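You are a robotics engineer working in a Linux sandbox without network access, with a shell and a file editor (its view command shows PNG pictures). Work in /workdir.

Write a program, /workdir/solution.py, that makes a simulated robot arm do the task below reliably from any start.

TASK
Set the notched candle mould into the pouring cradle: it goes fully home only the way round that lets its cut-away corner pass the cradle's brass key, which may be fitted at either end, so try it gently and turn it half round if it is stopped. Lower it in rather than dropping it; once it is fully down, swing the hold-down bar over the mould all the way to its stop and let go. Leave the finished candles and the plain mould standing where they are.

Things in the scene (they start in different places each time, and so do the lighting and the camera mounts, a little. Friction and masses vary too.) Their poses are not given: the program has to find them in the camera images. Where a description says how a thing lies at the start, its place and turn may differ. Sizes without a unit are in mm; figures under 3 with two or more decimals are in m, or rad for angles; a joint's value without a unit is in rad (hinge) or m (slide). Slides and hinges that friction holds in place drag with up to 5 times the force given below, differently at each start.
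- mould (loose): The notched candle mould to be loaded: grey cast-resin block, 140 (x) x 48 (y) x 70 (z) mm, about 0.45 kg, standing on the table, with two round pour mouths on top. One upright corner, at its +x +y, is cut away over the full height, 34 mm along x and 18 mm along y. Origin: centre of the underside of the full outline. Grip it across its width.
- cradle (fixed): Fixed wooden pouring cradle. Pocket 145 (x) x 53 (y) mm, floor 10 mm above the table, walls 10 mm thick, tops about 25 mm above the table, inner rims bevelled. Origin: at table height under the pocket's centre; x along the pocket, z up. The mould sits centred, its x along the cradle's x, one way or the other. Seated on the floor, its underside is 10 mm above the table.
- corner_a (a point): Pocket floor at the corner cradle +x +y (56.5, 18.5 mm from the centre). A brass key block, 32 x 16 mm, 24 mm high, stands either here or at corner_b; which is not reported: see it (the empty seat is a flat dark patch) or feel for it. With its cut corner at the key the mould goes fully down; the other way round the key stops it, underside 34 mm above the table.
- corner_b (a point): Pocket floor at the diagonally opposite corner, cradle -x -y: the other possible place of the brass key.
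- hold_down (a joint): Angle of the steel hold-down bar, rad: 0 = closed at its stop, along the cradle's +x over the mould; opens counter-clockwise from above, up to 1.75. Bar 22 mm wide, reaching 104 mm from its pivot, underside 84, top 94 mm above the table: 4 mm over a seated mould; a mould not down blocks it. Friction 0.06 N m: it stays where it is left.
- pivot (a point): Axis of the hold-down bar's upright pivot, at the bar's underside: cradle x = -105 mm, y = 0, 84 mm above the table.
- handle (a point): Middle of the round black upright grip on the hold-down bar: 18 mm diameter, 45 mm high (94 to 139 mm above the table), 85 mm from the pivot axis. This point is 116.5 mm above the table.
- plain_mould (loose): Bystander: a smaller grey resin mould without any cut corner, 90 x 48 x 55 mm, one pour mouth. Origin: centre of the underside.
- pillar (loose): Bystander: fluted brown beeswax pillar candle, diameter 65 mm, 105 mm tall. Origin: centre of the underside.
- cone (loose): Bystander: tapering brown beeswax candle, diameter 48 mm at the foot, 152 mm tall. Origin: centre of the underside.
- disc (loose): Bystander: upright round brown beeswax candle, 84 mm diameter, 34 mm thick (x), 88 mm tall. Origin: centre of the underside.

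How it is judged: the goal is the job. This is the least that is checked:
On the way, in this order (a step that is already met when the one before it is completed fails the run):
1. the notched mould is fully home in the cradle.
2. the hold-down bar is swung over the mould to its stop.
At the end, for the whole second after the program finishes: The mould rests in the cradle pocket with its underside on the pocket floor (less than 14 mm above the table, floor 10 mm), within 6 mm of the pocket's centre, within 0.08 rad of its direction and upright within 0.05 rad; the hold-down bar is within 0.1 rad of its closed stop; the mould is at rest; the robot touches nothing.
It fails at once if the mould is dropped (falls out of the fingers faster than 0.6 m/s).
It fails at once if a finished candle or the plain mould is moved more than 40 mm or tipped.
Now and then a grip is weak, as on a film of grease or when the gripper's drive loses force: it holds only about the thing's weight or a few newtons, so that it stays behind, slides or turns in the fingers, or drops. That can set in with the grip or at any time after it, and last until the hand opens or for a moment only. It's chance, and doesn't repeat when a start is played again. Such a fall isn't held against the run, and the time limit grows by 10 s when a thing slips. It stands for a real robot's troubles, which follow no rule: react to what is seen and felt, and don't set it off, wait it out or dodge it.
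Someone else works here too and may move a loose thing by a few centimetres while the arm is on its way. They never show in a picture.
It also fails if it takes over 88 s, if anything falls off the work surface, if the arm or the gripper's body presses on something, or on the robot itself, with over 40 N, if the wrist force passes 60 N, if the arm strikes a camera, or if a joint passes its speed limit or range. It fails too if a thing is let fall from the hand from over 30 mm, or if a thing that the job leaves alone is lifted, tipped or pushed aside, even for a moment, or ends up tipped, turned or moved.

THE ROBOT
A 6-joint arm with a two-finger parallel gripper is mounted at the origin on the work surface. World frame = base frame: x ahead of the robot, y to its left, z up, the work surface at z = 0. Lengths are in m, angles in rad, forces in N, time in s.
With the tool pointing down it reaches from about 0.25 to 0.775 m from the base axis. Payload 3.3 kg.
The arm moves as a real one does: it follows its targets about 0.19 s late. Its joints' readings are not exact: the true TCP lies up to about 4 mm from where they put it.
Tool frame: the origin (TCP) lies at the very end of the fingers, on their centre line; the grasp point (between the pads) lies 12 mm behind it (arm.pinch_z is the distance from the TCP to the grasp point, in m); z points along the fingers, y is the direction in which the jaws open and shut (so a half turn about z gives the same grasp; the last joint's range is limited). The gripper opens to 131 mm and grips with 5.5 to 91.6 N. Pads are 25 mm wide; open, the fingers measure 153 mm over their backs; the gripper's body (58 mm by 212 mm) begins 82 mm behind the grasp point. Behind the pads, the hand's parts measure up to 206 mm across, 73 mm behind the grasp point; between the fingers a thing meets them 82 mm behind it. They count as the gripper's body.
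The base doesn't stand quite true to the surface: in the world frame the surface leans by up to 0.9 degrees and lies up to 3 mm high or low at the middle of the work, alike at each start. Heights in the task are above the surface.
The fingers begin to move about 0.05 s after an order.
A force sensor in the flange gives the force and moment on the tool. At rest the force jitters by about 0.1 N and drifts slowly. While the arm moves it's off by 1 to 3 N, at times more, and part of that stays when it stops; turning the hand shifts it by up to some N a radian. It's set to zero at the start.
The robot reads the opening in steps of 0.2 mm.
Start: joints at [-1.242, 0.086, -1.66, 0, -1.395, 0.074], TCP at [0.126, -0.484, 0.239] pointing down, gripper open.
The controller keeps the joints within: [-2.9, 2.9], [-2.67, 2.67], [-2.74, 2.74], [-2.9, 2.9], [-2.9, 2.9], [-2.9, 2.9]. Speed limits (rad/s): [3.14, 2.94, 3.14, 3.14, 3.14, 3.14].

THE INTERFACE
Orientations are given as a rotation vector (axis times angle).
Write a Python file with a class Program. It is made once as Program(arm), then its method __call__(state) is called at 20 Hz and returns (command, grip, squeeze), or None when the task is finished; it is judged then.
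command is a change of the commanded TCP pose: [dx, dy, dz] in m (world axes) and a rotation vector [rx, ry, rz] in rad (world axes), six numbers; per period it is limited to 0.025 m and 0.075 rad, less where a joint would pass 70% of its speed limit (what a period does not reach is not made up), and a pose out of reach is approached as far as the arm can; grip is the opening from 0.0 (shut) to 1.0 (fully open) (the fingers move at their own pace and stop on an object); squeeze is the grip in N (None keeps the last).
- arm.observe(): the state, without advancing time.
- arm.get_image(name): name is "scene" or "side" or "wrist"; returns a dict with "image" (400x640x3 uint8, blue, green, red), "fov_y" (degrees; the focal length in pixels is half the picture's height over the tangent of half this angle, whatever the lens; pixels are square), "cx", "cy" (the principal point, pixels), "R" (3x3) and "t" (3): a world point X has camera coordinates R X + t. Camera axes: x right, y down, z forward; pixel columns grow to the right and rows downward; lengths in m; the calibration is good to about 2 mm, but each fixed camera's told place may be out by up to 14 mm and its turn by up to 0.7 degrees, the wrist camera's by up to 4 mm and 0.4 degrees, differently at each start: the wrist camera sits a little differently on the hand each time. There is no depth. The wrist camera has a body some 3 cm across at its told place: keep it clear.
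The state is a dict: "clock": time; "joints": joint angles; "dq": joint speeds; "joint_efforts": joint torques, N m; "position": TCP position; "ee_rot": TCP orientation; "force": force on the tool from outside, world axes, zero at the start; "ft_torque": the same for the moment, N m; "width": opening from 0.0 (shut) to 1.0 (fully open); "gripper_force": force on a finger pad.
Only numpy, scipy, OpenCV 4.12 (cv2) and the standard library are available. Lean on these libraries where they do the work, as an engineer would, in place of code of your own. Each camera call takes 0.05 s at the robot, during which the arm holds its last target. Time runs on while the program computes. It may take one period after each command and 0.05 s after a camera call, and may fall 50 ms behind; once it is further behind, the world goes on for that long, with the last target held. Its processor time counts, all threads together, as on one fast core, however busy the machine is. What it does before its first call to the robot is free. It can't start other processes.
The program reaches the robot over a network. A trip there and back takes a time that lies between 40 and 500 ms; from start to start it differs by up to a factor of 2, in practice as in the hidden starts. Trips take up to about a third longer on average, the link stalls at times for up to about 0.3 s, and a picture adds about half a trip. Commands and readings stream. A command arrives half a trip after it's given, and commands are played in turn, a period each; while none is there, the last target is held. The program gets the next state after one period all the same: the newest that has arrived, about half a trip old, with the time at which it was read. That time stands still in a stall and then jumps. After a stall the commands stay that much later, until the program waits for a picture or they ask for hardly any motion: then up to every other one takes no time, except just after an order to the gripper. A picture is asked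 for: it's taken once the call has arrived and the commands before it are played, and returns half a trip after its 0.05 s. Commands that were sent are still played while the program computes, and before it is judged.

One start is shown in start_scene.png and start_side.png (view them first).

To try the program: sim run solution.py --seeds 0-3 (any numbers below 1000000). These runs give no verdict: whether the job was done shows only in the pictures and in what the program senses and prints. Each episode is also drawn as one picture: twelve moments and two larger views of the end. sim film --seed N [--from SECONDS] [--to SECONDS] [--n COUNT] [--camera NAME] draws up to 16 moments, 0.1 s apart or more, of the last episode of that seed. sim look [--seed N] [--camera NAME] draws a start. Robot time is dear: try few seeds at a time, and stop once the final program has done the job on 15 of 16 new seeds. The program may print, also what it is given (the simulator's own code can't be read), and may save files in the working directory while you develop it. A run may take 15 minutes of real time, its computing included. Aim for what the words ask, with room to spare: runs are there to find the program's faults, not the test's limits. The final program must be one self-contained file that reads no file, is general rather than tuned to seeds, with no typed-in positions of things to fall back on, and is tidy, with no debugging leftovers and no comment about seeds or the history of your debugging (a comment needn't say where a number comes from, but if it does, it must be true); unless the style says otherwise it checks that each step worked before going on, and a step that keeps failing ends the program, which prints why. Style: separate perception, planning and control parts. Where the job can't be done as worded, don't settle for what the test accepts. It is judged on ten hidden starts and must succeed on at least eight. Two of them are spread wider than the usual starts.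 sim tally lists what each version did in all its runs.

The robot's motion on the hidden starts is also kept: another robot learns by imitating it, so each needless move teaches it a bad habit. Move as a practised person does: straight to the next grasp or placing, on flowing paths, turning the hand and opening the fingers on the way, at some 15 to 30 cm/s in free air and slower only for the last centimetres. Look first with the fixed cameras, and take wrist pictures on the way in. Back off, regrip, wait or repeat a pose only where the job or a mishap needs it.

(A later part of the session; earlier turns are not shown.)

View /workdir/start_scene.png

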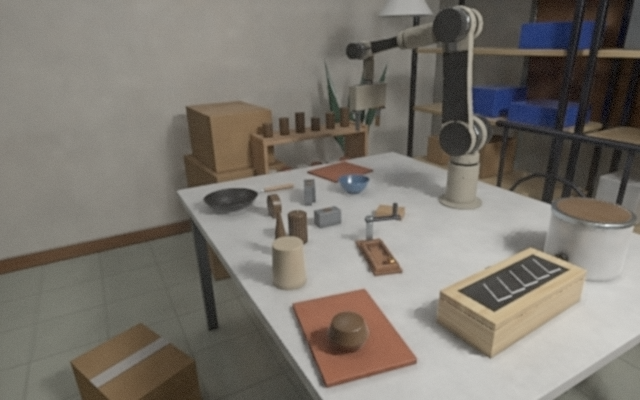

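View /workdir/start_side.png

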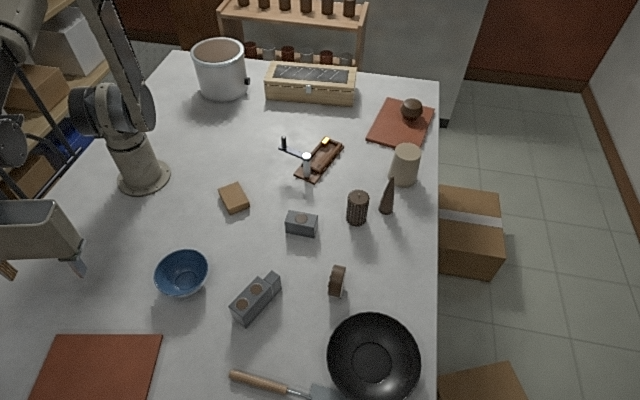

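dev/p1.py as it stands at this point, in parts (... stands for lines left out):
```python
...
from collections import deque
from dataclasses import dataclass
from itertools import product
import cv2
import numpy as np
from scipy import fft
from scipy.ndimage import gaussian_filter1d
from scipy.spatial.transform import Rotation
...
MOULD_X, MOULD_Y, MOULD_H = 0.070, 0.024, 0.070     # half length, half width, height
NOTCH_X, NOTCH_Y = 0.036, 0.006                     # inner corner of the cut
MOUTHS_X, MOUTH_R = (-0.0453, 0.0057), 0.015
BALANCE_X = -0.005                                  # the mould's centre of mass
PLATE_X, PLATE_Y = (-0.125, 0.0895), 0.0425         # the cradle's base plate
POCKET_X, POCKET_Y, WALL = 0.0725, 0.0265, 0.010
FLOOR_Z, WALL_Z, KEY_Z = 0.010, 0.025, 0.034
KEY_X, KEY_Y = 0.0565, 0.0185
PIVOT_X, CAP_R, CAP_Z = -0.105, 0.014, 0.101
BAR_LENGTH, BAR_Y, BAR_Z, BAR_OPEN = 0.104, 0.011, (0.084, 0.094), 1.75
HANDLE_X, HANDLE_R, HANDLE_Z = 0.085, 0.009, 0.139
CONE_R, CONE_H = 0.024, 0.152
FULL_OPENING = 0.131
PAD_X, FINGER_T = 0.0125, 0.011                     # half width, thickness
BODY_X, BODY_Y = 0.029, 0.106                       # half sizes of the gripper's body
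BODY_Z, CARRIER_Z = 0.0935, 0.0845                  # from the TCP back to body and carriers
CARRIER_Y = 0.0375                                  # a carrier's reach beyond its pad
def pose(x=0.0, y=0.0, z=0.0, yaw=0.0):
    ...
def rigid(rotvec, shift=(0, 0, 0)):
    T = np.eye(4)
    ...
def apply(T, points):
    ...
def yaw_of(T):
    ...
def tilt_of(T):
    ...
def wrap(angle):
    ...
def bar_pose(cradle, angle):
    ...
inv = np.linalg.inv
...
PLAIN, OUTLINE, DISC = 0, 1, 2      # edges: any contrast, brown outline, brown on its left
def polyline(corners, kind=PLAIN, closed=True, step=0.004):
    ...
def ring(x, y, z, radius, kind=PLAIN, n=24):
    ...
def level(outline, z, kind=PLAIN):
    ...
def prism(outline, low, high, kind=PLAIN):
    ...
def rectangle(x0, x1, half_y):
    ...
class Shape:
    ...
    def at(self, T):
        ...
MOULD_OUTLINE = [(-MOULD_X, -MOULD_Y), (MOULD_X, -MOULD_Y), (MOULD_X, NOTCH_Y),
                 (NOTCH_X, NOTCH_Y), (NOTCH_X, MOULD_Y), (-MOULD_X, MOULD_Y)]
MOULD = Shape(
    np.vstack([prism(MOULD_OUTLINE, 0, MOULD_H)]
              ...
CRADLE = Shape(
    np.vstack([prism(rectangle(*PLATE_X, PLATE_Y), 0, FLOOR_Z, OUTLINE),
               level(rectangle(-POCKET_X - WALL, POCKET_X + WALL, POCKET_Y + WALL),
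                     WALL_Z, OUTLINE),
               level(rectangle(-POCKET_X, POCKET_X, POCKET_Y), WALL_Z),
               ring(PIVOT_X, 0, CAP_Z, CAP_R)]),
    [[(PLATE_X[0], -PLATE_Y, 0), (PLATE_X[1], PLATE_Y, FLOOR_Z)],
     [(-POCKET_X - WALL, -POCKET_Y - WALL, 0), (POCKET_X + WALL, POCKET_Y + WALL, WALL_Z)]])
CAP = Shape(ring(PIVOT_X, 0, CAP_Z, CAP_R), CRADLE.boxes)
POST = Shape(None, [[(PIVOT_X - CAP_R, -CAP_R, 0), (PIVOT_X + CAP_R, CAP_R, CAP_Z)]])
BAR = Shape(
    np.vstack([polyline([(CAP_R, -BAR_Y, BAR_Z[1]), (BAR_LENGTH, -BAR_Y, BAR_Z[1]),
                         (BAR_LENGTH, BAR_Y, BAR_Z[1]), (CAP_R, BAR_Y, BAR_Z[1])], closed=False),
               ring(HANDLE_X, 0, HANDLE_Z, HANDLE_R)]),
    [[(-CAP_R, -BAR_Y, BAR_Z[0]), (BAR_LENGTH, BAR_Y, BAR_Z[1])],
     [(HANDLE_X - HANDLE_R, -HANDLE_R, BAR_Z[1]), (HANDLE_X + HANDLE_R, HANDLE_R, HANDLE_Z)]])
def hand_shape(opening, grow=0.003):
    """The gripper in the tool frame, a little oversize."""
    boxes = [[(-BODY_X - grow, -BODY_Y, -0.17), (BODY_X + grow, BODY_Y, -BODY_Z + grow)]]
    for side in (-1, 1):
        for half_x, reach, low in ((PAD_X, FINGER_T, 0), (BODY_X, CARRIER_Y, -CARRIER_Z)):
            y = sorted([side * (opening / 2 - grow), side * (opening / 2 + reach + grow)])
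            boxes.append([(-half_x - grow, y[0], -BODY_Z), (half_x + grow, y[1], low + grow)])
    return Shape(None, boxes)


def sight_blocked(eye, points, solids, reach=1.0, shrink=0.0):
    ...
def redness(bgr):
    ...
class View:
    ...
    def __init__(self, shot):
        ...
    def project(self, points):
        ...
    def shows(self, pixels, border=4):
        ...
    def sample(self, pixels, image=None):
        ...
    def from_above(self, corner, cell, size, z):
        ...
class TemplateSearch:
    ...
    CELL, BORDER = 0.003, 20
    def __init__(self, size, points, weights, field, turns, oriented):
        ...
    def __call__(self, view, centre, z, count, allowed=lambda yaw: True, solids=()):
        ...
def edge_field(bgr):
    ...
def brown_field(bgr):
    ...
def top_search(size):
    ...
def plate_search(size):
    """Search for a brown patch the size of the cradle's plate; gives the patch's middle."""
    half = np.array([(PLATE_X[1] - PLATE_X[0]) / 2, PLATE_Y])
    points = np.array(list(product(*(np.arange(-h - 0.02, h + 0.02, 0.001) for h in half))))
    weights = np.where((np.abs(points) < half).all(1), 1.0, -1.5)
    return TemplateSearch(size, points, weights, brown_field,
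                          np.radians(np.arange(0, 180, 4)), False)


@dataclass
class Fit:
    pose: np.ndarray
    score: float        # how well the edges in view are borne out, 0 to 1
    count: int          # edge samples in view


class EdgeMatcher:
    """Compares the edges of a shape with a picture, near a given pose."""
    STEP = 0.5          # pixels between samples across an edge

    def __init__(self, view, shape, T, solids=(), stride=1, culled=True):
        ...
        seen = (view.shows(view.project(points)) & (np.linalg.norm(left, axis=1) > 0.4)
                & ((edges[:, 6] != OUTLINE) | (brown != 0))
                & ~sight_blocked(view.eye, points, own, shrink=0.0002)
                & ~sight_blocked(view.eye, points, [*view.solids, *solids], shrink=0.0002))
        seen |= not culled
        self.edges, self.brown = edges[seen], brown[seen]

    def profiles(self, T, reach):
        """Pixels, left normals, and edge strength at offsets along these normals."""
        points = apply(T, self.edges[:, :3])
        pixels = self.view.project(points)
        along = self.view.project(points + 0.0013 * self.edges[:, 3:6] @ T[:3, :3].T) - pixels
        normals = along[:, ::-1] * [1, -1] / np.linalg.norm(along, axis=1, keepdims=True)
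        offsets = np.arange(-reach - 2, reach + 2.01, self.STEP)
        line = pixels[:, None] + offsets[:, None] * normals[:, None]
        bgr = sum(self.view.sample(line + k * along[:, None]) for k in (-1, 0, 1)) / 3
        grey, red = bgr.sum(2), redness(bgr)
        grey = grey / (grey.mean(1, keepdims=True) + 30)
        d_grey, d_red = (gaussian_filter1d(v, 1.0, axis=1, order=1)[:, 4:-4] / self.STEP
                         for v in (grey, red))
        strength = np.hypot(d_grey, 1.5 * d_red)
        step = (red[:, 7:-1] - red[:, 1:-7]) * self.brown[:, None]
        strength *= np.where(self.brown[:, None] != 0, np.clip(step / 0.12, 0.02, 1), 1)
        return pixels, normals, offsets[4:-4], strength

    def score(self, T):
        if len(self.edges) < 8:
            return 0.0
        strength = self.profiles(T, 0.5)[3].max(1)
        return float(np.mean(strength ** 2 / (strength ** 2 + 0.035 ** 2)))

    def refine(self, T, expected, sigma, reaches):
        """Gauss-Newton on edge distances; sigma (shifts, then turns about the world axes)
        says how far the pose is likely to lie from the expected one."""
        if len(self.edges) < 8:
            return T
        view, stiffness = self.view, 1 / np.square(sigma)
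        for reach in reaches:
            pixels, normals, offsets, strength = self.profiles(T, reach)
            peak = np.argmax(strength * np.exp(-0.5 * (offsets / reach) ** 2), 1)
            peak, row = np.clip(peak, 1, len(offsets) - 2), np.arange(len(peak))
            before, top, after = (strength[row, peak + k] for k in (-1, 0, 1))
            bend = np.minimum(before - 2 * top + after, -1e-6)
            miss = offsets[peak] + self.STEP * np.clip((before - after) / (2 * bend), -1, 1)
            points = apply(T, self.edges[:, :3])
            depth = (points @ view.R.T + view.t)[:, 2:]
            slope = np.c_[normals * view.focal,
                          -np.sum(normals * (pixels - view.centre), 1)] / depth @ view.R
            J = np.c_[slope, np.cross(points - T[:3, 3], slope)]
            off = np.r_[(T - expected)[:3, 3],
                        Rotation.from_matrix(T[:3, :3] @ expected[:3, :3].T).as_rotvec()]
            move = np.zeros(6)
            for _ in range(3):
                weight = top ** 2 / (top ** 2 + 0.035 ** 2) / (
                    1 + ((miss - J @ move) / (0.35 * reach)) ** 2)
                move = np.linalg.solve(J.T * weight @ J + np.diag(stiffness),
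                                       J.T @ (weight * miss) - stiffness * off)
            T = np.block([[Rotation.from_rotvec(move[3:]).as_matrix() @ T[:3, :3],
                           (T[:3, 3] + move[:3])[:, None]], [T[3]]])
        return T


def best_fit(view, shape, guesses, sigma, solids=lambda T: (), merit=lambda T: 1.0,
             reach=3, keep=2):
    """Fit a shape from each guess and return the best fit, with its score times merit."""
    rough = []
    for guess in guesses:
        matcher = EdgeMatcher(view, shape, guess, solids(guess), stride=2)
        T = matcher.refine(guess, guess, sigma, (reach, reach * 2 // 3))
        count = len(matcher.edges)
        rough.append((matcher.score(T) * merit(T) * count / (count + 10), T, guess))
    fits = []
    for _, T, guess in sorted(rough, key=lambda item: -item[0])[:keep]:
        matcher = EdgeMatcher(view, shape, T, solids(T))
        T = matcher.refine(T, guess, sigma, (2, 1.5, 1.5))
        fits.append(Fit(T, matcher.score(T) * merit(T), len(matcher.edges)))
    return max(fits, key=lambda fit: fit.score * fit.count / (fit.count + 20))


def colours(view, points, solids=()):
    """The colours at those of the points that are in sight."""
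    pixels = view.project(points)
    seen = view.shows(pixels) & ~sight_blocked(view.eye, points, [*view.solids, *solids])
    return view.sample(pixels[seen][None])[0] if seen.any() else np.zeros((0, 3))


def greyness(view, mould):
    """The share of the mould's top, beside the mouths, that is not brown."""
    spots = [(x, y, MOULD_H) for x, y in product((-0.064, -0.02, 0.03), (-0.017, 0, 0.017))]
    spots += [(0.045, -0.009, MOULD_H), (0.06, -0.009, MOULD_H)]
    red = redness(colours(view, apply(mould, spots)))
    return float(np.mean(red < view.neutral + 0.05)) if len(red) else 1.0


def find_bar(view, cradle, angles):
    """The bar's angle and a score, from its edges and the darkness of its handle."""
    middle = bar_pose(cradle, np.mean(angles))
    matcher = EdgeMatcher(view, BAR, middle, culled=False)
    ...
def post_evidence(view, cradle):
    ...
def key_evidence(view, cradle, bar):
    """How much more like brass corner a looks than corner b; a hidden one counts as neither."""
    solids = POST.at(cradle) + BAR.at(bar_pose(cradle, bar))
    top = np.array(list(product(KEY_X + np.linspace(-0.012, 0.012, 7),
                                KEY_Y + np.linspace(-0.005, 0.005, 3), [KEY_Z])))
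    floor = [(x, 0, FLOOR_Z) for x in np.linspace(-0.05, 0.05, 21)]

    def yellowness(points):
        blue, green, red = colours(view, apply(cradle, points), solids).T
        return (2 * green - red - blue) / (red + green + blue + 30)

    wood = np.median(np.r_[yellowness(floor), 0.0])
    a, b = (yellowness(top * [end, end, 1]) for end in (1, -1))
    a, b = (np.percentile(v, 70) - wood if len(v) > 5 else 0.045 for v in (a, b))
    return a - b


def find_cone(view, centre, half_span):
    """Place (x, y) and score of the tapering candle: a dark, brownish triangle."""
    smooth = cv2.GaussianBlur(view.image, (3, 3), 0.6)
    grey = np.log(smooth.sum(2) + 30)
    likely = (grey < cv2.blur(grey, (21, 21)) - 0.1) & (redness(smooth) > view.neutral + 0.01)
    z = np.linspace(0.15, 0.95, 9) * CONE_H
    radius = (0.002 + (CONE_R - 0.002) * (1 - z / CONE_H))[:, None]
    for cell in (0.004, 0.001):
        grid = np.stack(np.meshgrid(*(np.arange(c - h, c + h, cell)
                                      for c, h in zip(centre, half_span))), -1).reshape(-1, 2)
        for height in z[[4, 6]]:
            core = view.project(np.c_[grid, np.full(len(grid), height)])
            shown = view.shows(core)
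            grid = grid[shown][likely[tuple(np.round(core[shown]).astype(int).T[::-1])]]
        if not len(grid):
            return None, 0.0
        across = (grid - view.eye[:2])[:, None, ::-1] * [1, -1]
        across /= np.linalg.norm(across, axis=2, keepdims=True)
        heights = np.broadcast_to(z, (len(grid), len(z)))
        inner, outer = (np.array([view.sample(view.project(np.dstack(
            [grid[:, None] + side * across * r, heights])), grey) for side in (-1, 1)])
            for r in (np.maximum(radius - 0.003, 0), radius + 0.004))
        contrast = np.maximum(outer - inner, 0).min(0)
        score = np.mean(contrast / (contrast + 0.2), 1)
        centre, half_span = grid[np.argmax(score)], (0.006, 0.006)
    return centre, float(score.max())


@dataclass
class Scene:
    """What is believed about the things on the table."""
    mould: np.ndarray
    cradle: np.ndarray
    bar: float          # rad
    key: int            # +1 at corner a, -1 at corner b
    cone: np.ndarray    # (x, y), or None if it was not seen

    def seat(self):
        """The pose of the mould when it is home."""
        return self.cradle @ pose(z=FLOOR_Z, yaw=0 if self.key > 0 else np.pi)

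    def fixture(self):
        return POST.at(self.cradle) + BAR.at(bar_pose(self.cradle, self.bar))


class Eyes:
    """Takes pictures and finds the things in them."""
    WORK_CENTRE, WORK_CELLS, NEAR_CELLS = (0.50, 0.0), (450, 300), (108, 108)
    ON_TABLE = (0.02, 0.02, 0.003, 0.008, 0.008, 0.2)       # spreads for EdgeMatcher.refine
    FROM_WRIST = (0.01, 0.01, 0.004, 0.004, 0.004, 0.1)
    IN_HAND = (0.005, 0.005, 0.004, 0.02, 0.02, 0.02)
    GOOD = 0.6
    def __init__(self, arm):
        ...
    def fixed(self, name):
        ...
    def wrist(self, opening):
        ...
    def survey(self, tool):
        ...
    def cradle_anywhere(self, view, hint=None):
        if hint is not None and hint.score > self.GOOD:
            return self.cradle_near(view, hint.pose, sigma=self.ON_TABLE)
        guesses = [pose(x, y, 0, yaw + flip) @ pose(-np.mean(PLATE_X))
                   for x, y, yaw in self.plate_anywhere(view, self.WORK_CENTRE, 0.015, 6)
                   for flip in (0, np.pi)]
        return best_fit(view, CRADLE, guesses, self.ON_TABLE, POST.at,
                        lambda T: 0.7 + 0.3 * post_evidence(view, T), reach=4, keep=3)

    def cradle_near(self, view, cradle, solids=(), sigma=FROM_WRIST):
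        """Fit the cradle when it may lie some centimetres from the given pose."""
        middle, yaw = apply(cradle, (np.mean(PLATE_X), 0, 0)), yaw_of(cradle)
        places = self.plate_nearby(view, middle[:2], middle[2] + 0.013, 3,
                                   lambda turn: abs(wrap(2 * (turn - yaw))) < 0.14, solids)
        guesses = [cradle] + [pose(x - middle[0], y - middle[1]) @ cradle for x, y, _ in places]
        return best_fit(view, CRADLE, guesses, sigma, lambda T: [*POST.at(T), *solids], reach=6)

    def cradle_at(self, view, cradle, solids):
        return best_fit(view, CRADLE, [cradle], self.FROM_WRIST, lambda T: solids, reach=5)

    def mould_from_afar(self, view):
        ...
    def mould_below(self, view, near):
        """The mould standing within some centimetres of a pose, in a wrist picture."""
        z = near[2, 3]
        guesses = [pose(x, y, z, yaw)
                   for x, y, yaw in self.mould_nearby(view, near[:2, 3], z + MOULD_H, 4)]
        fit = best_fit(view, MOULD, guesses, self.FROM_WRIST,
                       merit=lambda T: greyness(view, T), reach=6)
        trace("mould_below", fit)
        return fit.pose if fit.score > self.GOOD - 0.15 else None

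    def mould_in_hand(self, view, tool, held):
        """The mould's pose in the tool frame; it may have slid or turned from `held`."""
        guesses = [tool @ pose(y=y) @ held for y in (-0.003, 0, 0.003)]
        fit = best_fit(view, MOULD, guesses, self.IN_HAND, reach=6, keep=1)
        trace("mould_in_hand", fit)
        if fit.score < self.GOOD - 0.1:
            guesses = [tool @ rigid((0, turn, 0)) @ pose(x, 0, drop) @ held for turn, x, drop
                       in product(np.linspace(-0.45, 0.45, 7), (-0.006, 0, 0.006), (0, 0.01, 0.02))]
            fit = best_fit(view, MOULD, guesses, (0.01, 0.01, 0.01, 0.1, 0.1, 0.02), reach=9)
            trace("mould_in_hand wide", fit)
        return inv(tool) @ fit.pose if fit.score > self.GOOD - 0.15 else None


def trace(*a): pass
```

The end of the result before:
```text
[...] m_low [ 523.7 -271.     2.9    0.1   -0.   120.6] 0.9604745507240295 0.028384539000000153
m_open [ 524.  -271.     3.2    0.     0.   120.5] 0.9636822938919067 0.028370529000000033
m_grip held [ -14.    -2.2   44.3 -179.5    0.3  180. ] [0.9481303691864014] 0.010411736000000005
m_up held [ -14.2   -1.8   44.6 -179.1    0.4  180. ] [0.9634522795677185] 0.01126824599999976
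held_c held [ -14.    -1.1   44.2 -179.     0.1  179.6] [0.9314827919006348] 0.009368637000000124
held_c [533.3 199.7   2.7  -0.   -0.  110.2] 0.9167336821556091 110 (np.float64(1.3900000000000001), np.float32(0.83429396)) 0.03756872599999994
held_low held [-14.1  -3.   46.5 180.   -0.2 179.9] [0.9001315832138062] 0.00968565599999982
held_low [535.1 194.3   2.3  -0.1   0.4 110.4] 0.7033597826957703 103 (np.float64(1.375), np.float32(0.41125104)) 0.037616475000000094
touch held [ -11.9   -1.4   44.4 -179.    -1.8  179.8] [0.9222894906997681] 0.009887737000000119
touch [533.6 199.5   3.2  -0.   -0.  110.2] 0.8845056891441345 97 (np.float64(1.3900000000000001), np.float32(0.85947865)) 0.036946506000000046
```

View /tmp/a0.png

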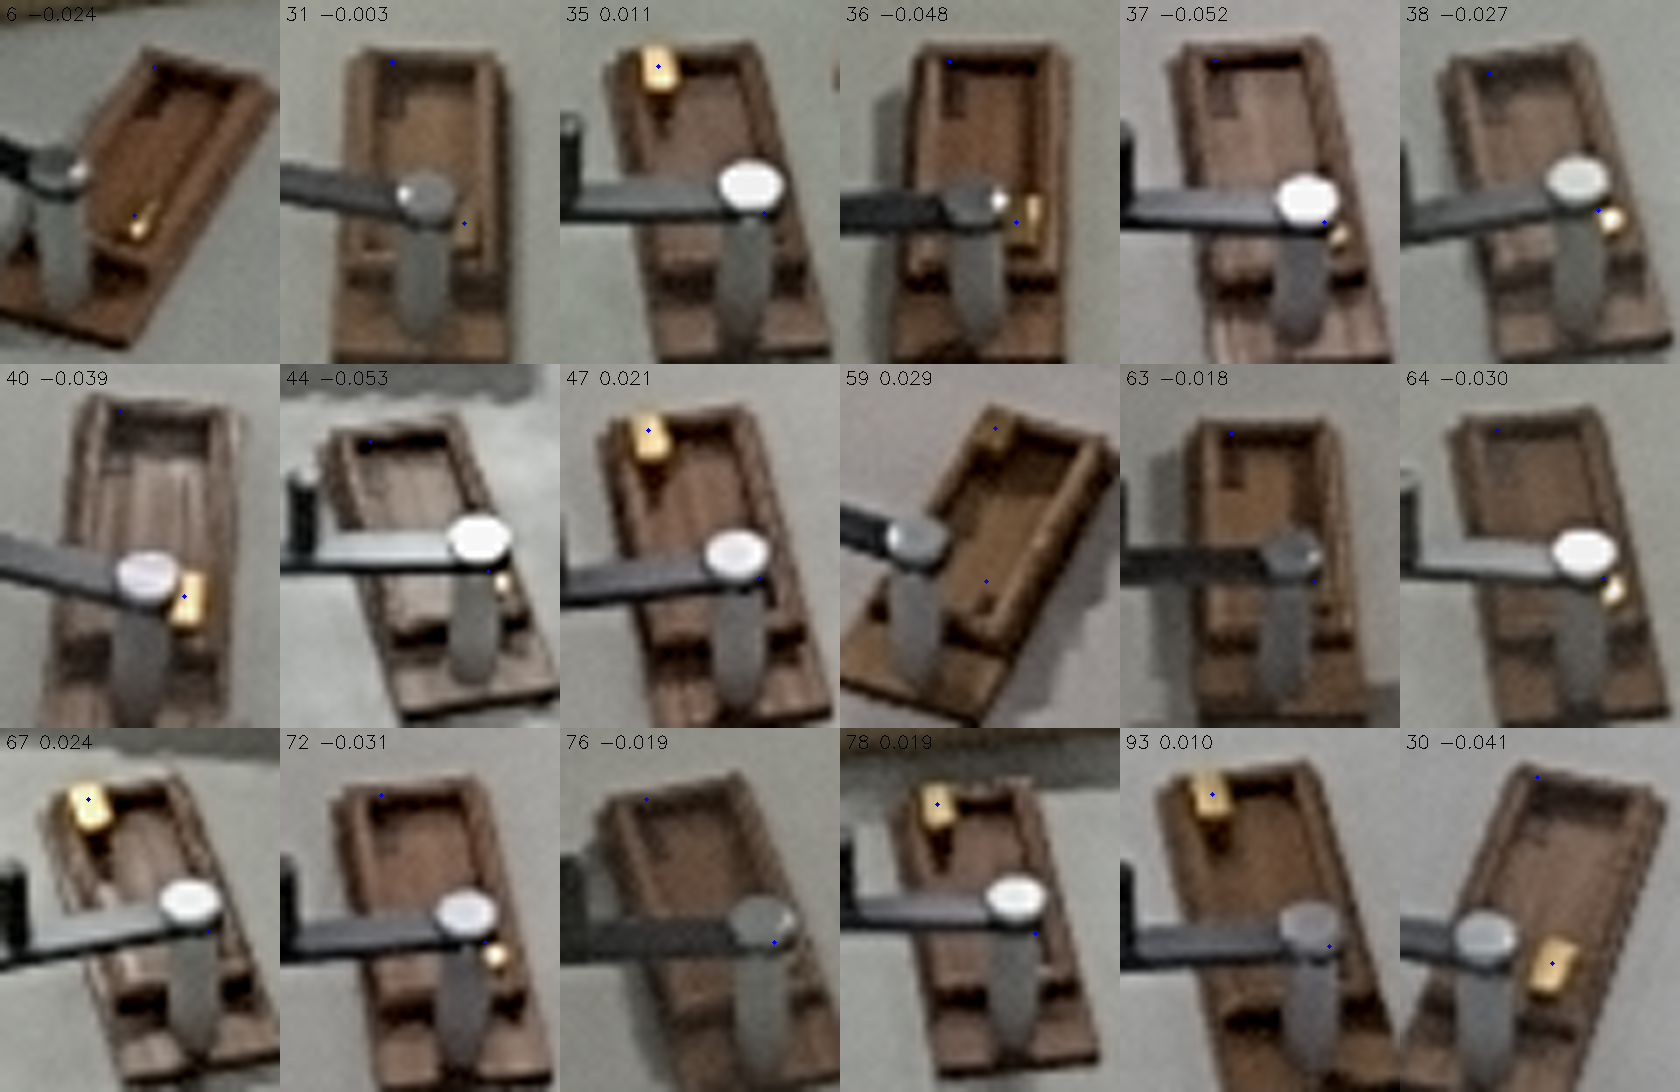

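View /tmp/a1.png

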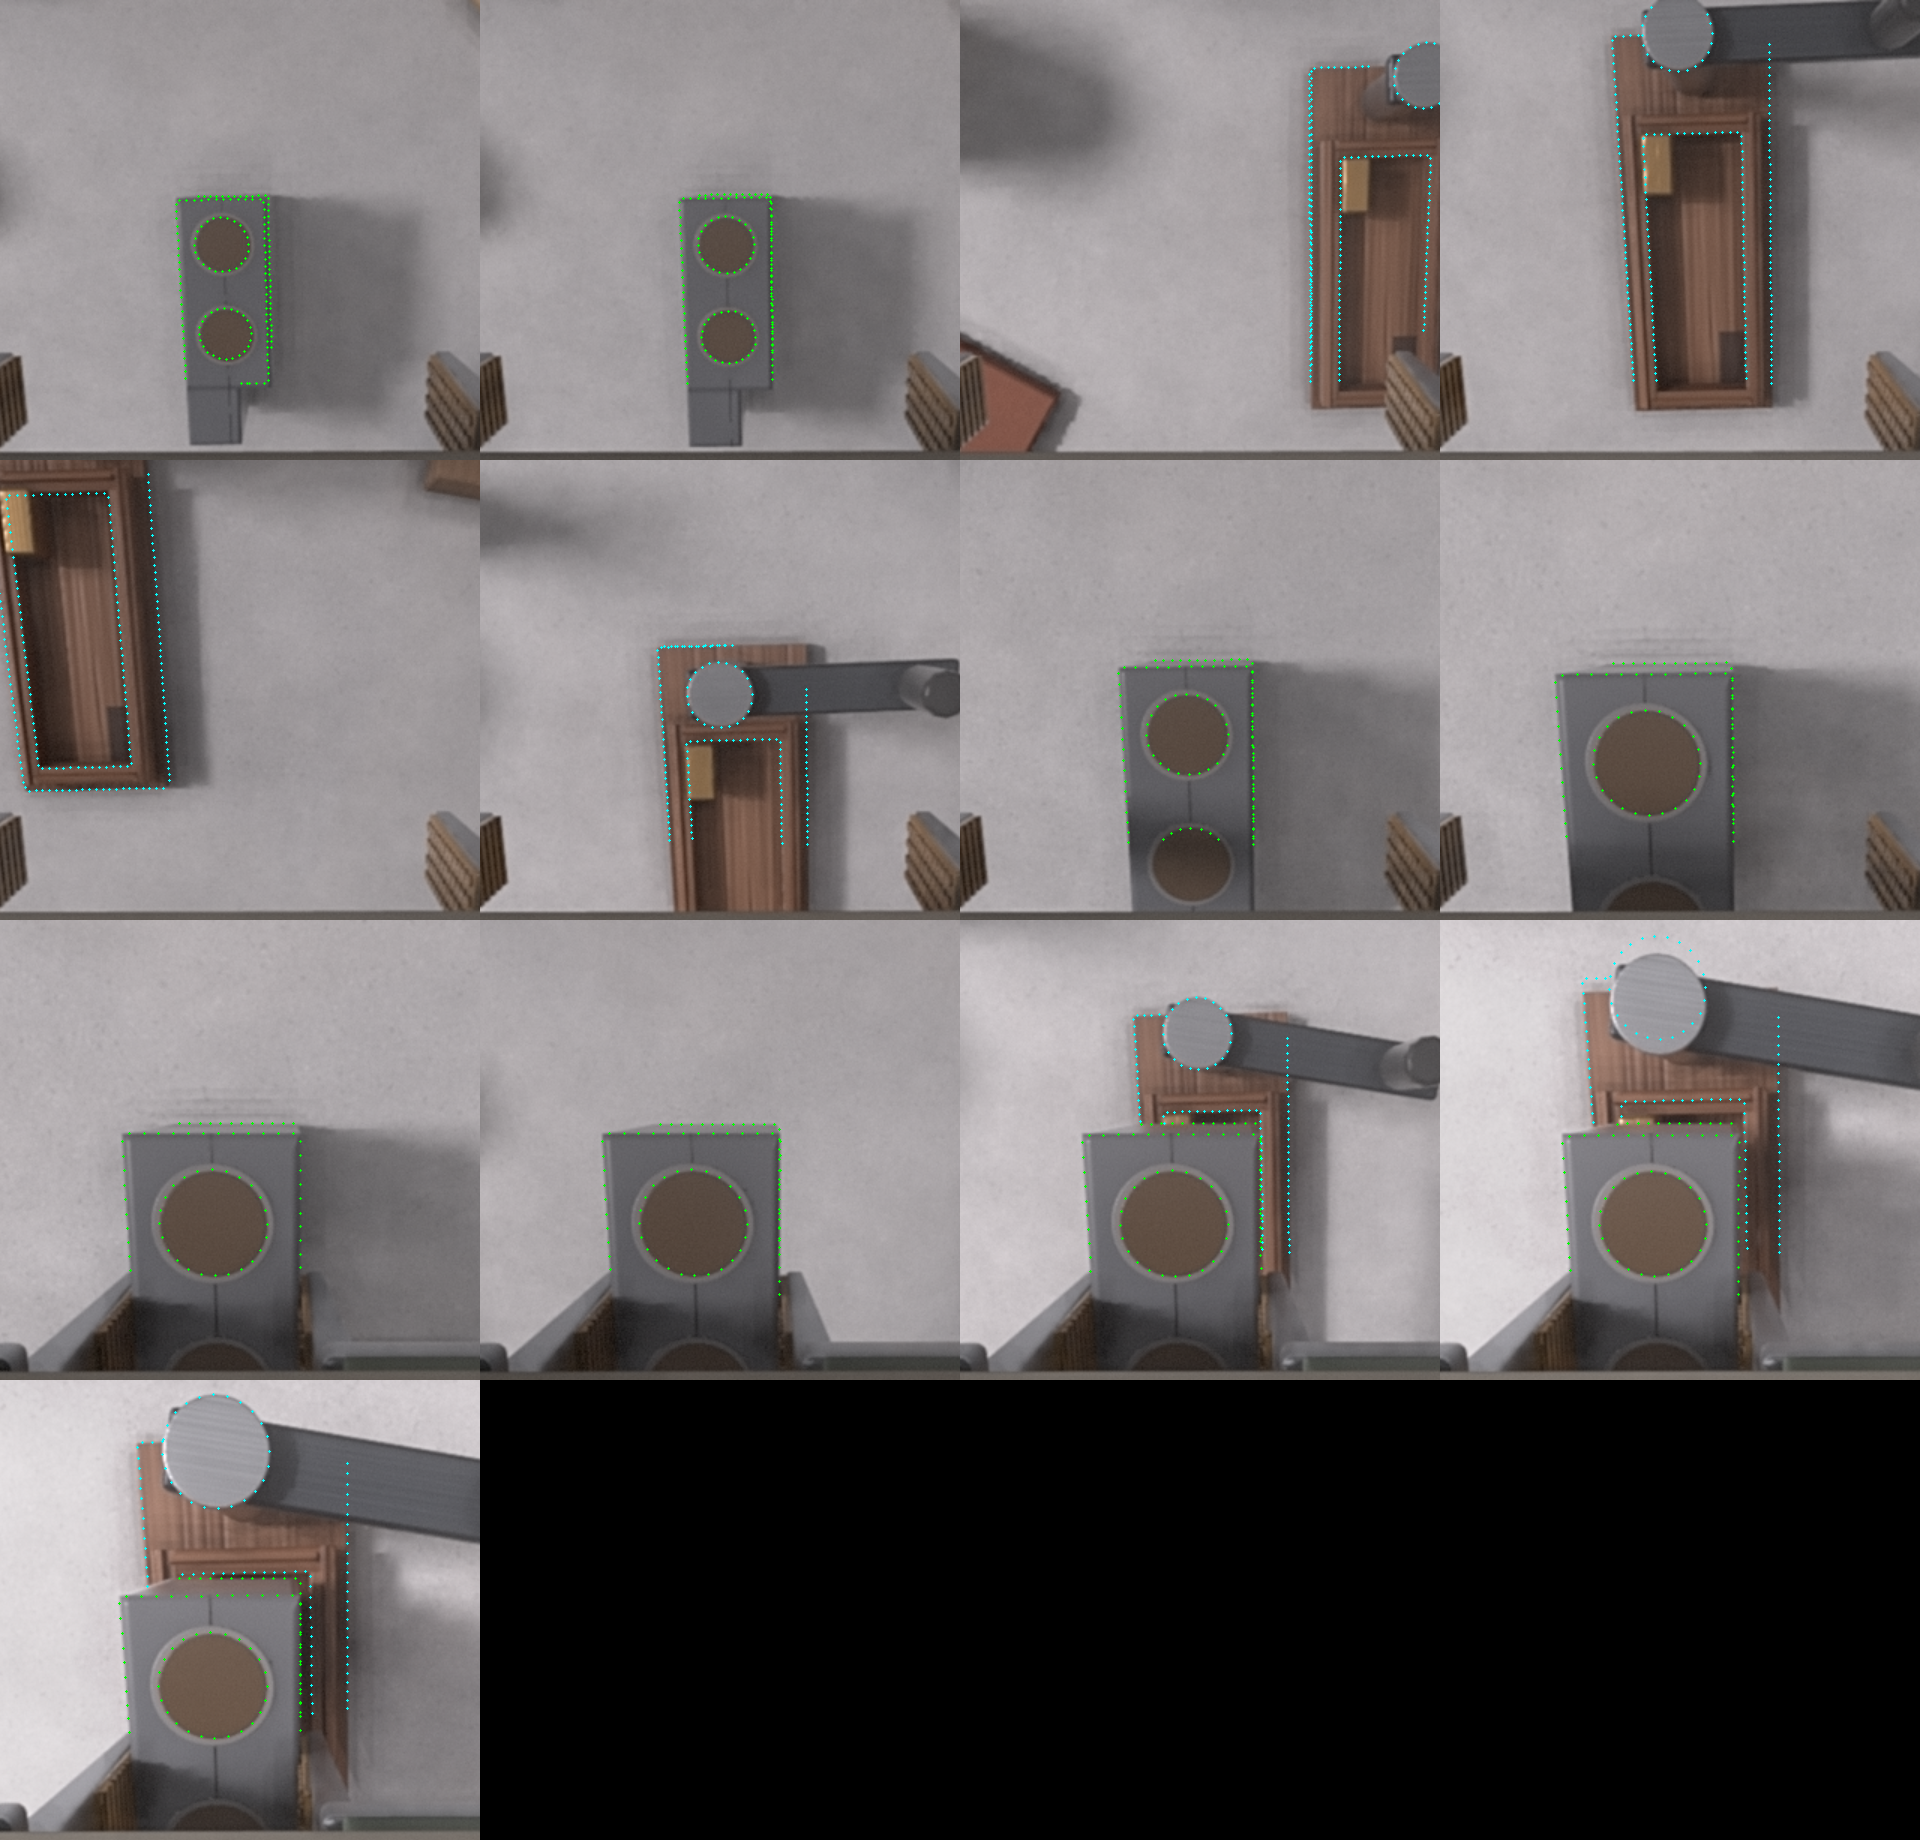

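```bash
cd /workdir; python3 - <<'E'
s=open('dev/p1.py').read()
s=s.replace('''    """The gripper in the tool frame, a little oversize."""
    boxes = [[(-BODY_X - grow, -BODY_Y, -0.17), (BODY_X + grow, BODY_Y, -BODY_Z + grow)]]
''','''    """The gripper in the tool frame as the wrist camera sees it, a little oversize."""
    edge = 0.021        # half width at the body's rounded lower edge
    boxes = [[(-edge - grow, -BODY_Y, -0.17), (edge + grow, BODY_Y, -BODY_Z + grow)]]
''').replace("(BODY_X, CARRIER_Y, -CARRIER_Z)):","(edge, CARRIER_Y, -CARRIER_Z)):")
a=s.index('    def profiles(self');b=s.index('def colours(')
s=s[:a]+'''    def profiles(self, T, reach):
        """Edge strength at offsets across each edge, these offsets, and how fast each edge
        moves across with the pose (shifts, then turns, along the shape's own axes)."""
        view = self.view
        points = apply(T, self.edges[:, :3])
        pixels = view.project(points)
        along = view.project(points + 0.0013 * self.edges[:, 3:6] @ T[:3, :3].T) - pixels
        normals = along[:, ::-1] * [1, -1] / np.linalg.norm(along, axis=1, keepdims=True)
        offsets = np.arange(-reach - 2, reach + 2.01, self.STEP)
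        line = pixels[:, None] + offsets[:, None] * normals[:, None]
        bgr = sum(view.sample(line + k * along[:, None]) for k in (-1, 0, 1)) / 3
        grey, red = bgr.sum(2), redness(bgr)
        grey = grey / (grey.mean(1, keepdims=True) + 30)
        d_grey, d_red = (gaussian_filter1d(v, 1.0, axis=1, order=1)[:, 4:-4] / self.STEP
                         for v in (grey, red))
        strength = np.hypot(d_grey, 1.5 * d_red)
        step = (red[:, 7:-1] - red[:, 1:-7]) * self.brown[:, None]
        strength *= np.where(self.brown[:, None] != 0, np.clip(step / 0.12, 0.02, 1), 1)
        depth = (points @ view.R.T + view.t)[:, 2:]
        slope = np.c_[normals * view.focal, -np.sum(normals * (pixels - view.centre), 1)]
        slope = slope / depth @ view.R @ T[:3, :3]
        return strength, offsets[4:-4], np.c_[slope, np.cross(self.edges[:, :3], slope)]

    @staticmethod
    def support(strength):
        return strength ** 2 / (strength ** 2 + 0.035 ** 2)

    def score(self, T):
        if len(self.edges) < self.FEWEST:
            return 0.0
        return float(np.mean(self.support(self.profiles(T, 0.5)[0].max(1))))

    def align(self, T, span):
        """The best of all shifts of up to `span` along the shape's axes."""
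        if len(self.edges) < self.FEWEST:
            return T
        shifts = np.stack(np.meshgrid(*(np.arange(-s, s + 1e-6, step) for s, step
                                        in zip(span, (0.001, 0.001, 0.003)))), -1).reshape(-1, 3)
        scale = self.view.focal / np.linalg.norm(T[:3, 3] - self.view.eye)
        strength, offsets, J = self.profiles(T, np.ceil(1.7 * max(span) * scale))
        support = gaussian_filter1d(self.support(strength), 1.5, axis=1)
        cells = np.rint((J[:, :3] @ shifts.T - offsets[0]) / self.STEP).astype(int)
        votes = np.take_along_axis(support, np.clip(cells, 0, len(offsets) - 1), 1).sum(0)
        return T @ pose(*shifts[np.argmax(votes)])

    def refine(self, T, expected, sigma, reaches):
        """Gauss-Newton on edge distances; sigma is the likely departure from `expected`."""
        if len(self.edges) < self.FEWEST:
            return T
        stiffness = 1 / np.square(sigma)
        for reach in reaches:
            strength, offsets, J = self.profiles(T, reach)
            peak = np.argmax(strength * np.exp(-0.5 * (offsets / reach) ** 2), 1)
            peak, row = np.clip(peak, 1, len(offsets) - 2), np.arange(len(peak))
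            before, top, after = (strength[row, peak + k] for k in (-1, 0, 1))
            bend = np.minimum(before - 2 * top + after, -1e-6)
            miss = offsets[peak] + self.STEP * np.clip((before - after) / (2 * bend), -1, 1)
            departure = inv(expected) @ T
            departure = np.r_[departure[:3, 3], Rotation.from_matrix(departure[:3, :3]).as_rotvec()]
            move = np.zeros(6)
            for _ in range(3):
                weight = self.support(top) / (1 + ((miss - J @ move) / (0.35 * reach)) ** 2)
                move = np.linalg.solve(J.T * weight @ J + np.diag(stiffness),
                                       J.T @ (weight * miss) - stiffness * departure)
            T = T @ rigid(move[3:], move[:3])
        return T


def best_fit(view, shape, guesses, sigma, solids=lambda T: (), merit=lambda T: 1.0,
             span=None, keep=2):
    """Fit a shape from each guess and return the best fit, with its score times merit."""
    rough = []
    for guess in guesses:
        matcher = EdgeMatcher(view, shape, guess, solids(guess), stride=2)
        T = matcher.refine(matcher.align(guess, span) if span else guess, guess, sigma, (4, 2.5))
        count = len(matcher.edges)
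        rough.append((matcher.score(T) * merit(T) * count / (count + 10), T, guess))
    fits = []
    for _, T, guess in sorted(rough, key=lambda item: -item[0])[:keep]:
        matcher = EdgeMatcher(view, shape, T, solids(T))
        T = matcher.refine(T, guess, sigma, (3, 2, 1.5, 1.5))
        fits.append(Fit(T, matcher.score(T) * merit(T), len(matcher.edges)))
    return max(fits, key=lambda fit: fit.score * fit.count / (fit.count + 20))


'''+s[b:]
s=s.replace("    STEP = 0.5          # pixels between samples across an edge\n","    STEP = 0.5          # pixels between samples across an edge\n    FEWEST = 8          # edge samples\n")
a=s.index('    def yellowness');b=s.index('def find_cone')
s=s[:a]+'''    def brassiness(points):
        blue, green, red = colours(view, apply(cradle, points), solids).T
        return (green - blue) / (red + green + blue + 30) + 0.08 * np.log(red + 10)

    wood = brassiness(floor)
    if not len(wood):
        return 0.0
    a, b = (brassiness(top * [end, end, 1]) - np.median(wood) for end in (1, -1))
    a, b = (np.clip(np.percentile(v, 70), 0, 0.08) if len(v) > 8 else 0.03 for v in (a, b))
    return a - b


'''+s[b:]
s=s.replace("post_evidence(view, T), reach=4, keep=3)","post_evidence(view, T), keep=3)")
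s=s.replace("""        return best_fit(view, CRADLE, guesses, sigma, lambda T: [*POST.at(T), *solids], reach=6)""","""        return best_fit(view, CRADLE, guesses, sigma, lambda T: [*POST.at(T), *solids],
                        span=(0.01, 0.008, 0.003))""")
s=s.replace("""        return best_fit(view, CRADLE, [cradle], self.FROM_WRIST, lambda T: solids, reach=5)""","""        \"\"\"Fit the cradle when it lies within a few millimetres of the given pose.\"\"\"
        return best_fit(view, CRADLE, [cradle], self.FROM_WRIST, lambda T: solids,
                        span=(0.005, 0.005, 0))""")
s=s.replace("merit=lambda T: greyness(view, T), reach=6)","merit=lambda T: greyness(view, T), span=(0.004, 0.004, 0.009))")
s=s.replace("""        guesses = [tool @ pose(y=y) @ held for y in (-0.003, 0, 0.003)]
        fit = best_fit(view, MOULD, guesses, self.IN_HAND, reach=6, keep=1)
""","""        fit = best_fit(view, MOULD, [tool @ held], self.IN_HAND, span=(0.004, 0.005, 0.003))
""")
s=s.replace("""            guesses = [tool @ rigid((0, turn, 0)) @ pose(x, 0, drop) @ held for turn, x, drop
                       in product(np.linspace(-0.45, 0.45, 7), (-0.006, 0, 0.006), (0, 0.01, 0.02))]
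            fit = best_fit(view, MOULD, guesses, (0.01, 0.01, 0.01, 0.1, 0.1, 0.02), reach=9)
""","""            guesses = [tool @ rigid((0, turn, 0), (0, 0, drop)) @ held for turn, drop
                       in product(np.linspace(-0.6, 0.6, 13), (0, 0.009, 0.018, 0.027))]
            fit = best_fit(view, MOULD, guesses, self.IN_HAND, span=(0.008, 0.002, 0.003), keep=4)
""").replace("if fit.score < self.GOOD - 0.1:\n            guesses = [tool @ rigid","if fit.score < 0.75:\n            guesses = [tool @ rigid")
s=s.replace("IN_HAND = (0.005, 0.005, 0.004, 0.02, 0.02, 0.02)","IN_HAND = (0.005, 0.005, 0.004, 0.001, 0.02, 0.004)")
s=s.replace("FROM_WRIST = (0.01, 0.01, 0.004, 0.004, 0.004, 0.1)","FROM_WRIST = (0.01, 0.01, 0.004, 0.002, 0.002, 0.1)")
open('dev/p1.py','w').write(s)
E
export OMP_NUM_THREADS=1 OPENBLAS_NUM_THREADS=1; python3 dev/t3.py; python3 dev/t2.py | awk '{printf "%s | ", $0} NR%2==0{print ""}'
```

```text
[ 524.3 -281.5   -2.3   -0.1    0.1  120.3] [535.7 189.7  -2.2  -0.1   0.3 110. ]
m_moving [ 524.8 -267.8   -7.8   -0.1   -0.   120.4] 0.9276015162467957 0.038954194999999636
m_high [ 523.5 -270.6    2.4    0.    -0.   120.6] 0.9371120929718018 0.039349094999999945
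c0 [532.1 200.    5.   -0.    0.2 110.7] 0.9567441344261169 284 (np.float64(1.5850000000000002), np.float32(0.90299547)) 0.05708015899999985
c1 [532.7 199.9   4.2  -0.    0.2 110.3] 0.9679967761039734 267 (np.float64(1.6000000000000003), np.float32(0.8501396)) 0.0521398900000003
c2 [533.2 199.1   3.   -0.1   0.3 110.3] 0.9507598876953125 207 (np.float64(1.9600000000000006), 0.17496701776981352) 0.050137590999999926
c3 [533.3 200.2   1.3  -0.1   0.2 110.4] 0.9467217326164246 168 (np.float64(1.6000000000000003), np.float32(0.8112197)) 0.05294810899999991
m_low [ 523.8 -271.     3.     0.1   -0.   120.5] 0.9650511145591736 0.03698005599999998
m_open [ 523.8 -271.2    3.3    0.1   -0.   120.6] 0.9673617482185364 0.03735763599999986
m_grip held [ -14.1   -2.3   44.7 -179.9    0.3  179.5] [0.9489392638206482] 0.008805857000000028
m_up held [ -14.2   -2.4   45.1 -179.9    0.3  179.6] [0.961927056312561] 0.00899202699999968
held_c held [ -14.1   -2.2   44.8 -179.9    0.   179.5] [0.9175819158554077] 0.007814207000000017
held_c [533.4 199.3   2.3  -0.1   0.2 110.2] 0.9172226190567017 110 (np.float64(1.3900000000000001), np.float32(0.8378575)) 0.04940186099999977
held_low held [ -14.2   -2.9   47.4 -179.9   -0.1  179.5] [0.906814694404602] 0.008551687000000197
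held_low [533.3 198.9   2.5  -0.1   0.2 110.5] 0.8848209977149963 100 (np.float64(1.3900000000000001), np.float32(0.858633)) 0.04802978300000005
touch held [ -11.9   -2.3   45.1 -179.9   -2.   179.5] [0.9102138876914978] 0.008932355999999864
touch [533.7 199.1   2.8  -0.1   0.2 110.2] 0.8813085556030273 98 (np.float64(1.3900000000000001), np.float32(0.8419566)) 0.04836246099999997
0 0.26 m 0.97 c 0.97 0.91 yaw 72 [1.6  1.65] [-0.075 -0.025] cone 0.83 | 1 0.25 m 0.94 c 0.86 0.86 yaw 94 [1.58 1.55] [-0.08  -0.023] cone 0.81 | 
2 0.25 m 0.92 c 0.93 0.90 yaw 110 [1.68 1.52] [-0.03  -0.022] cone 0.77 | 3 0.25 m 0.97 c 0.98 0.93 yaw 68 [1.4  1.38] [-0.061 -0.026] cone 0.72 | 
4 0.25 m 0.81 c 0.89 0.88 yaw 71 [1.58 1.62] [-0.08 -0.01] cone 0.79 | 5 0.25 m 0.88 c 0.88 0.93 yaw 67 [1.42 1.28] [0.08  0.027] cone 0.81 | 
6 0.25 m 0.96 c 0.97 0.74 yaw 78 [1.42 0.85] [-0.034 -0.003] cone 0.78 | 7 0.26 m 0.96 c 0.97 0.80 yaw 79 [1.48 1.35] [-0.061 -0.006] cone 0.85 | 
8 0.26 m 0.92 c 0.93 0.88 yaw 106 [1.62 1.6 ] [0.044 0.   ] cone 0.83 | 9 0.26 m 0.95 c 0.95 0.91 yaw 69 [1.58 1.6 ] [0.019 0.015] cone 0.62 | 
10 0.26 m 0.93 c 0.96 0.83 yaw 81 [1.62 1.42] [-0.032  0.   ] cone 0.80 | 11 0.27 m 0.89 c 0.91 0.94 yaw 85 [1.75 1.7 ] [0.08  0.029] cone 0.84 | 
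12 0.27 m 0.98 c 0.94 0.86 yaw 73 [1.68 1.68] [0.041 0.017] cone 0.76 | 13 0.26 m 0.97 c 0.88 0.81 yaw 68 [1.52 1.1 ] [0.08  0.028] cone 0.86 | 
14 0.26 m 0.89 c 0.88 0.88 yaw 92 [1.4  1.33] [0.077 0.   ] cone 0.76 | 15 0.26 m 0.97 c 0.95 0.91 yaw 72 [1.45 1.52] [0.068 0.031] cone 0.82 | 
16 0.26 m 0.94 c 0.86 0.77 yaw 97 [1.48 0.12] [0.058 0.003] cone 0.76 | 17 0.26 m 0.80 c 0.97 0.71 yaw 72 [1.52 0.9 ] [-0.076  0.   ] cone 0.75 | 
18 0.26 m 0.78 c 0.95 0.91 yaw 89 [1.4  1.38] [-0.08  -0.021] cone 0.84 | 19 0.26 m 0.92 c 0.93 0.83 yaw 85 [1.62 1.48] [-0.043 -0.006] cone 0.69 | 
20 0.26 m 0.95 c 0.91 0.88 yaw 102 [1.6  1.45] [0.037 0.   ] cone 0.80 | 21 0.26 m 0.94 c 0.92 0.86 yaw 82 [1.7 0.4] [-0.077  0.   ] cone 0.82 | 
22 0.26 m 0.96 c 0.97 0.76 yaw 68 [1.38 1.03] [-0.067  0.   ] cone 0.75 | 23 0.25 m 0.95 c 0.91 0.73 yaw 79 [1.6  1.35] [-0.065  0.   ] cone 0.80 | 
24 0.26 m 0.95 c 0.94 0.89 yaw 94 [1.5  1.38] [0. 0.] cone 0.78 | 25 0.25 m 0.92 c 0.92 0.88 yaw 88 [1.4  1.48] [-0.08  -0.022] cone 0.84 | 
26 0.25 m 0.91 c 0.88 0.91 yaw 79 [1.65 1.68] [0.07 0.  ] cone 0.82 | 27 0.26 m 0.83 c 0.93 0.76 yaw 77 [1.48 0.7 ] [-0.077  0.   ] cone 0.79 | 
28 0.25 m 0.91 c 0.88 0.87 yaw 94 [1.48 1.4 ] [0.076 0.   ] cone 0.79 | 29 0.26 m 0.96 c 0.92 0.88 yaw 109 [1.5 1.4] [0.007 0.   ] cone 0.71 | 
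30 0.26 m 0.93 c 0.83 0.85 yaw 85 [1.62 1.55] [-0.07  0.  ] cone 0.71 | 31 0.26 m 0.92 c 0.89 0.81 yaw 97 [1.45 1.28] [0. 0.] cone 0.75 | 
32 0.28 m 0.96 c 0.95 0.90 yaw 94 [1.58 1.52] [0.017 0.   ] cone 0.71 | 33 0.27 m 0.86 c 0.84 0.86 yaw 82 [1.45 1.42] [0.073 0.004] cone 0.71 | 
34 0.27 m 0.96 c 0.95 0.86 yaw 69 [1.28 1.1 ] [0.048 0.03 ] cone 0.84 | 35 0.26 m 0.95 c 0.92 0.95 yaw 106 [1.55 1.5 ] [0.05  0.003] cone 0.79 | 
36 0.26 m 0.95 c 0.94 0.95 yaw 100 [1.6 1.6] [-0.029 -0.023] cone 0.75 | 37 0.26 m 0.87 c 0.89 0.78 yaw 106 [1.45 1.33] [-0.03  0.  ] cone 0.84 | 
38 0.25 m 0.94 c 0.91 0.81 yaw 110 [1.68 1.65] [-0.03  -0.014] cone 0.80 | 39 0.26 m 0.93 c 0.90 0.89 yaw 103 [1.58 1.33] [ 0.075 -0.005] cone 0.84 | 
40 0.25 m 0.93 c 0.76 0.83 yaw 93 [1.4  1.28] [-0.078 -0.007] cone 0.70 | 41 0.26 m 0.96 c 0.96 0.89 yaw 72 [1.65 1.6 ] [-0.063 -0.009] cone 0.83 | 
42 0.25 m 0.96 c 0.94 0.87 yaw 96 [1.5  1.45] [0.057 0.   ] cone 0.84 | 43 0.25 m 0.94 c 0.93 0.89 yaw 94 [1.62 1.62] [-0.068 -0.007] cone 0.73 | 
44 0.24 m 0.96 c 0.90 0.73 yaw 111 [1.48 1.25] [-0.03  0.  ] cone 0.83 | 45 0.25 m 0.92 c 0.92 0.91 yaw 75 [1.62 1.6 ] [0.08  0.024] cone 0.84 | 
46 0.24 m 0.97 c 0.99 0.86 yaw 67 [1.42 1.  ] [-0.069 -0.005] cone 0.78 | 47 0.25 m 0.90 c 0.92 0.89 yaw 110 [1.6  1.55] [0.041 0.   ] cone 0.80 | 
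48 0.25 m 0.94 c 0.90 0.94 yaw 91 [1.48 1.4 ] [0.045 0.004] cone 0.78 | 49 0.24 m 0.94 c 0.96 0.67 yaw 80 [1.45 0.82] [0.047 0.   ] cone 0.77 | 
50 0.24 m 0.89 c 0.88 0.86 yaw 101 [1.38 1.3 ] [-0.063 -0.022] cone 0.85 | 51 0.25 m 0.97 c 0.90 0.84 yaw 82 [1.68 0.65] [0.08  0.005] cone 0.86 | 
52 0.23 m 0.97 c 0.97 0.00 yaw 74 [1.52] [0.021] cone 0.83 | 53 0.23 m 0.95 c 0.93 0.00 yaw 83 [1.5] [0.069] cone 0.85 | 
54 0.22 m 0.95 c 0.92 0.00 yaw 113 [1.68] [-0.03] cone 0.75 | 55 0.23 m 0.94 c 0.90 0.00 yaw 99 [1.65] [0.075] cone 0.79 | 
56 0.23 m 0.97 c 0.94 0.00 yaw 82 [1.55] [0.076] cone 0.82 | 57 0.23 m 0.94 c 0.93 0.00 yaw 91 [1.5] [-0.033] cone 0.83 | 
58 0.23 m 0.96 c 0.97 0.00 yaw 78 [1.33] [0.012] cone 0.79 | 59 0.23 m 0.90 c 0.96 0.00 yaw 78 [1.55] [0.013] cone 0.82 | 
60 0.23 m 0.92 c 0.96 0.00 yaw 93 [1.6] [0.034] cone 0.73 | 61 0.23 m 0.93 c 0.92 0.00 yaw 80 [1.65] [-0.065] cone 0.84 | 
62 0.23 m 0.96 c 0.90 0.00 yaw 95 [1.6] [-0.079] cone 0.79 | 63 0.23 m 0.95 c 0.92 0.00 yaw 101 [1.6] [-0.03] cone 0.74 | 
64 0.23 m 0.95 c 0.88 0.00 yaw 108 [1.42] [-0.03] cone 0.80 | 65 0.23 m 0.88 c 0.84 0.00 yaw 94 [1.55] [0.031] cone 0.78 | 
66 0.23 m 0.93 c 0.97 0.00 yaw 69 [1.42] [-0.04] cone 0.75 | 67 0.23 m 0.93 c 0.87 0.00 yaw 114 [1.72] [0.042] cone 0.83 | 
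68 0.23 m 0.93 c 0.91 0.00 yaw 96 [1.68] [0.057] cone 0.82 | 69 0.23 m 0.81 c 0.92 0.00 yaw 97 [1.45] [-0.067] cone 0.76 | 
70 0.23 m 0.97 c 0.94 0.00 yaw 98 [1.55] [0.027] cone 0.75 | 71 0.22 m 0.89 c 0.97 0.00 yaw 84 [1.52] [-0.057] cone 0.84 | 
72 0.22 m 0.94 c 0.90 0.00 yaw 106 [1.62] [-0.03] cone 0.77 | 73 0.22 m 0.90 c 0.96 0.00 yaw 66 [1.35] [-0.08] cone 0.83 | 
74 0.23 m 0.91 c 0.93 0.00 yaw 94 [1.42] [-0.073] cone 0.84 | 75 0.22 m 0.97 c 0.94 0.00 yaw 95 [1.68] [-0.043] cone 0.86 | 
76 0.23 m 0.94 c 0.85 0.00 yaw 114 [1.42] [-0.03] cone 0.77 | 77 0.23 m 0.93 c 0.88 0.00 yaw 82 [1.55] [-0.08] cone 0.84 | 
78 0.23 m 0.89 c 0.91 0.00 yaw 107 [1.55] [0.044] cone 0.84 | 79 0.23 m 0.87 c 0.90 0.00 yaw 89 [1.75] [-0.061] cone 0.81 | 
80 0.23 m 0.91 c 0.85 0.00 yaw 85 [1.48] [-0.075] cone 0.76 | 81 0.23 m 0.97 c 0.95 0.00 yaw 90 [1.48] [0.059] cone 0.84 | 
82 0.23 m 0.96 c 0.87 0.00 yaw 97 [1.42] [-0.058] cone 0.81 | 83 0.23 m 0.94 c 0.92 0.00 yaw 69 [1.42] [-0.028] cone 0.80 | 
84 0.24 m 0.94 c 0.96 0.00 yaw 88 [1.62] [0.046] cone 0.83 | 85 0.23 m 0.97 c 0.94 0.00 yaw 80 [1.52] [0.051] cone 0.76 | 
86 0.24 m 0.94 c 0.96 0.00 yaw 80 [1.55] [-0.06] cone 0.80 | 87 0.24 m 0.87 c 0.84 0.00 yaw 85 [1.55] [0.075] cone 0.81 | 
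88 0.25 m 0.96 c 0.93 0.00 yaw 67 [1.35] [0.03] cone 0.66 | 89 0.23 m 0.88 c 0.94 0.00 yaw 84 [1.65] [0.056] cone 0.84 | 
90 0.23 m 0.93 c 0.90 0.00 yaw 86 [1.52] [-0.08] cone 0.84 | 91 0.23 m 0.97 c 0.93 0.00 yaw 112 [1.65] [-0.03] cone 0.80 | 
92 0.23 m 0.97 c 0.96 0.00 yaw 79 [1.5] [0.018] cone 0.76 | 93 0.23 m 0.95 c 0.94 0.00 yaw 110 [1.52] [0.028] cone 0.83 | 
94 0.23 m 0.96 c 0.95 0.00 yaw 69 [1.58] [0.08] cone 0.82 | 95 0.23 m 0.96 c 0.90 0.00 yaw 92 [1.4] [-0.08] cone 0.83 | 
96 0.23 m 0.87 c 0.93 0.00 yaw 78 [1.58] [-0.066] cone 0.78 | 97 0.23 m 0.94 c 0.89 0.00 yaw 106 [1.72] [0.024] cone 0.58 | 
98 0.22 m 0.92 c 0.94 0.00 yaw 73 [1.65] [0.076] cone 0.84 | 99 0.23 m 0.94 c 0.94 0.00 yaw 91 [1.48] [-0.08] cone 0.77 | 
100 0.23 m 0.96 c 0.96 0.00 yaw 89 [1.4] [0.018] cone 0.77 | 101 0.23 m 0.93 c 0.91 0.00 yaw 98 [1.42] [-0.03] cone 0.85 | 
102 0.22 m 0.96 c 0.96 0.00 yaw 82 [1.38] [-0.077] cone 0.84 | 103 0.22 m 0.93 c 0.95 0.00 yaw 80 [1.45] [0.039] cone 0.80 |
```

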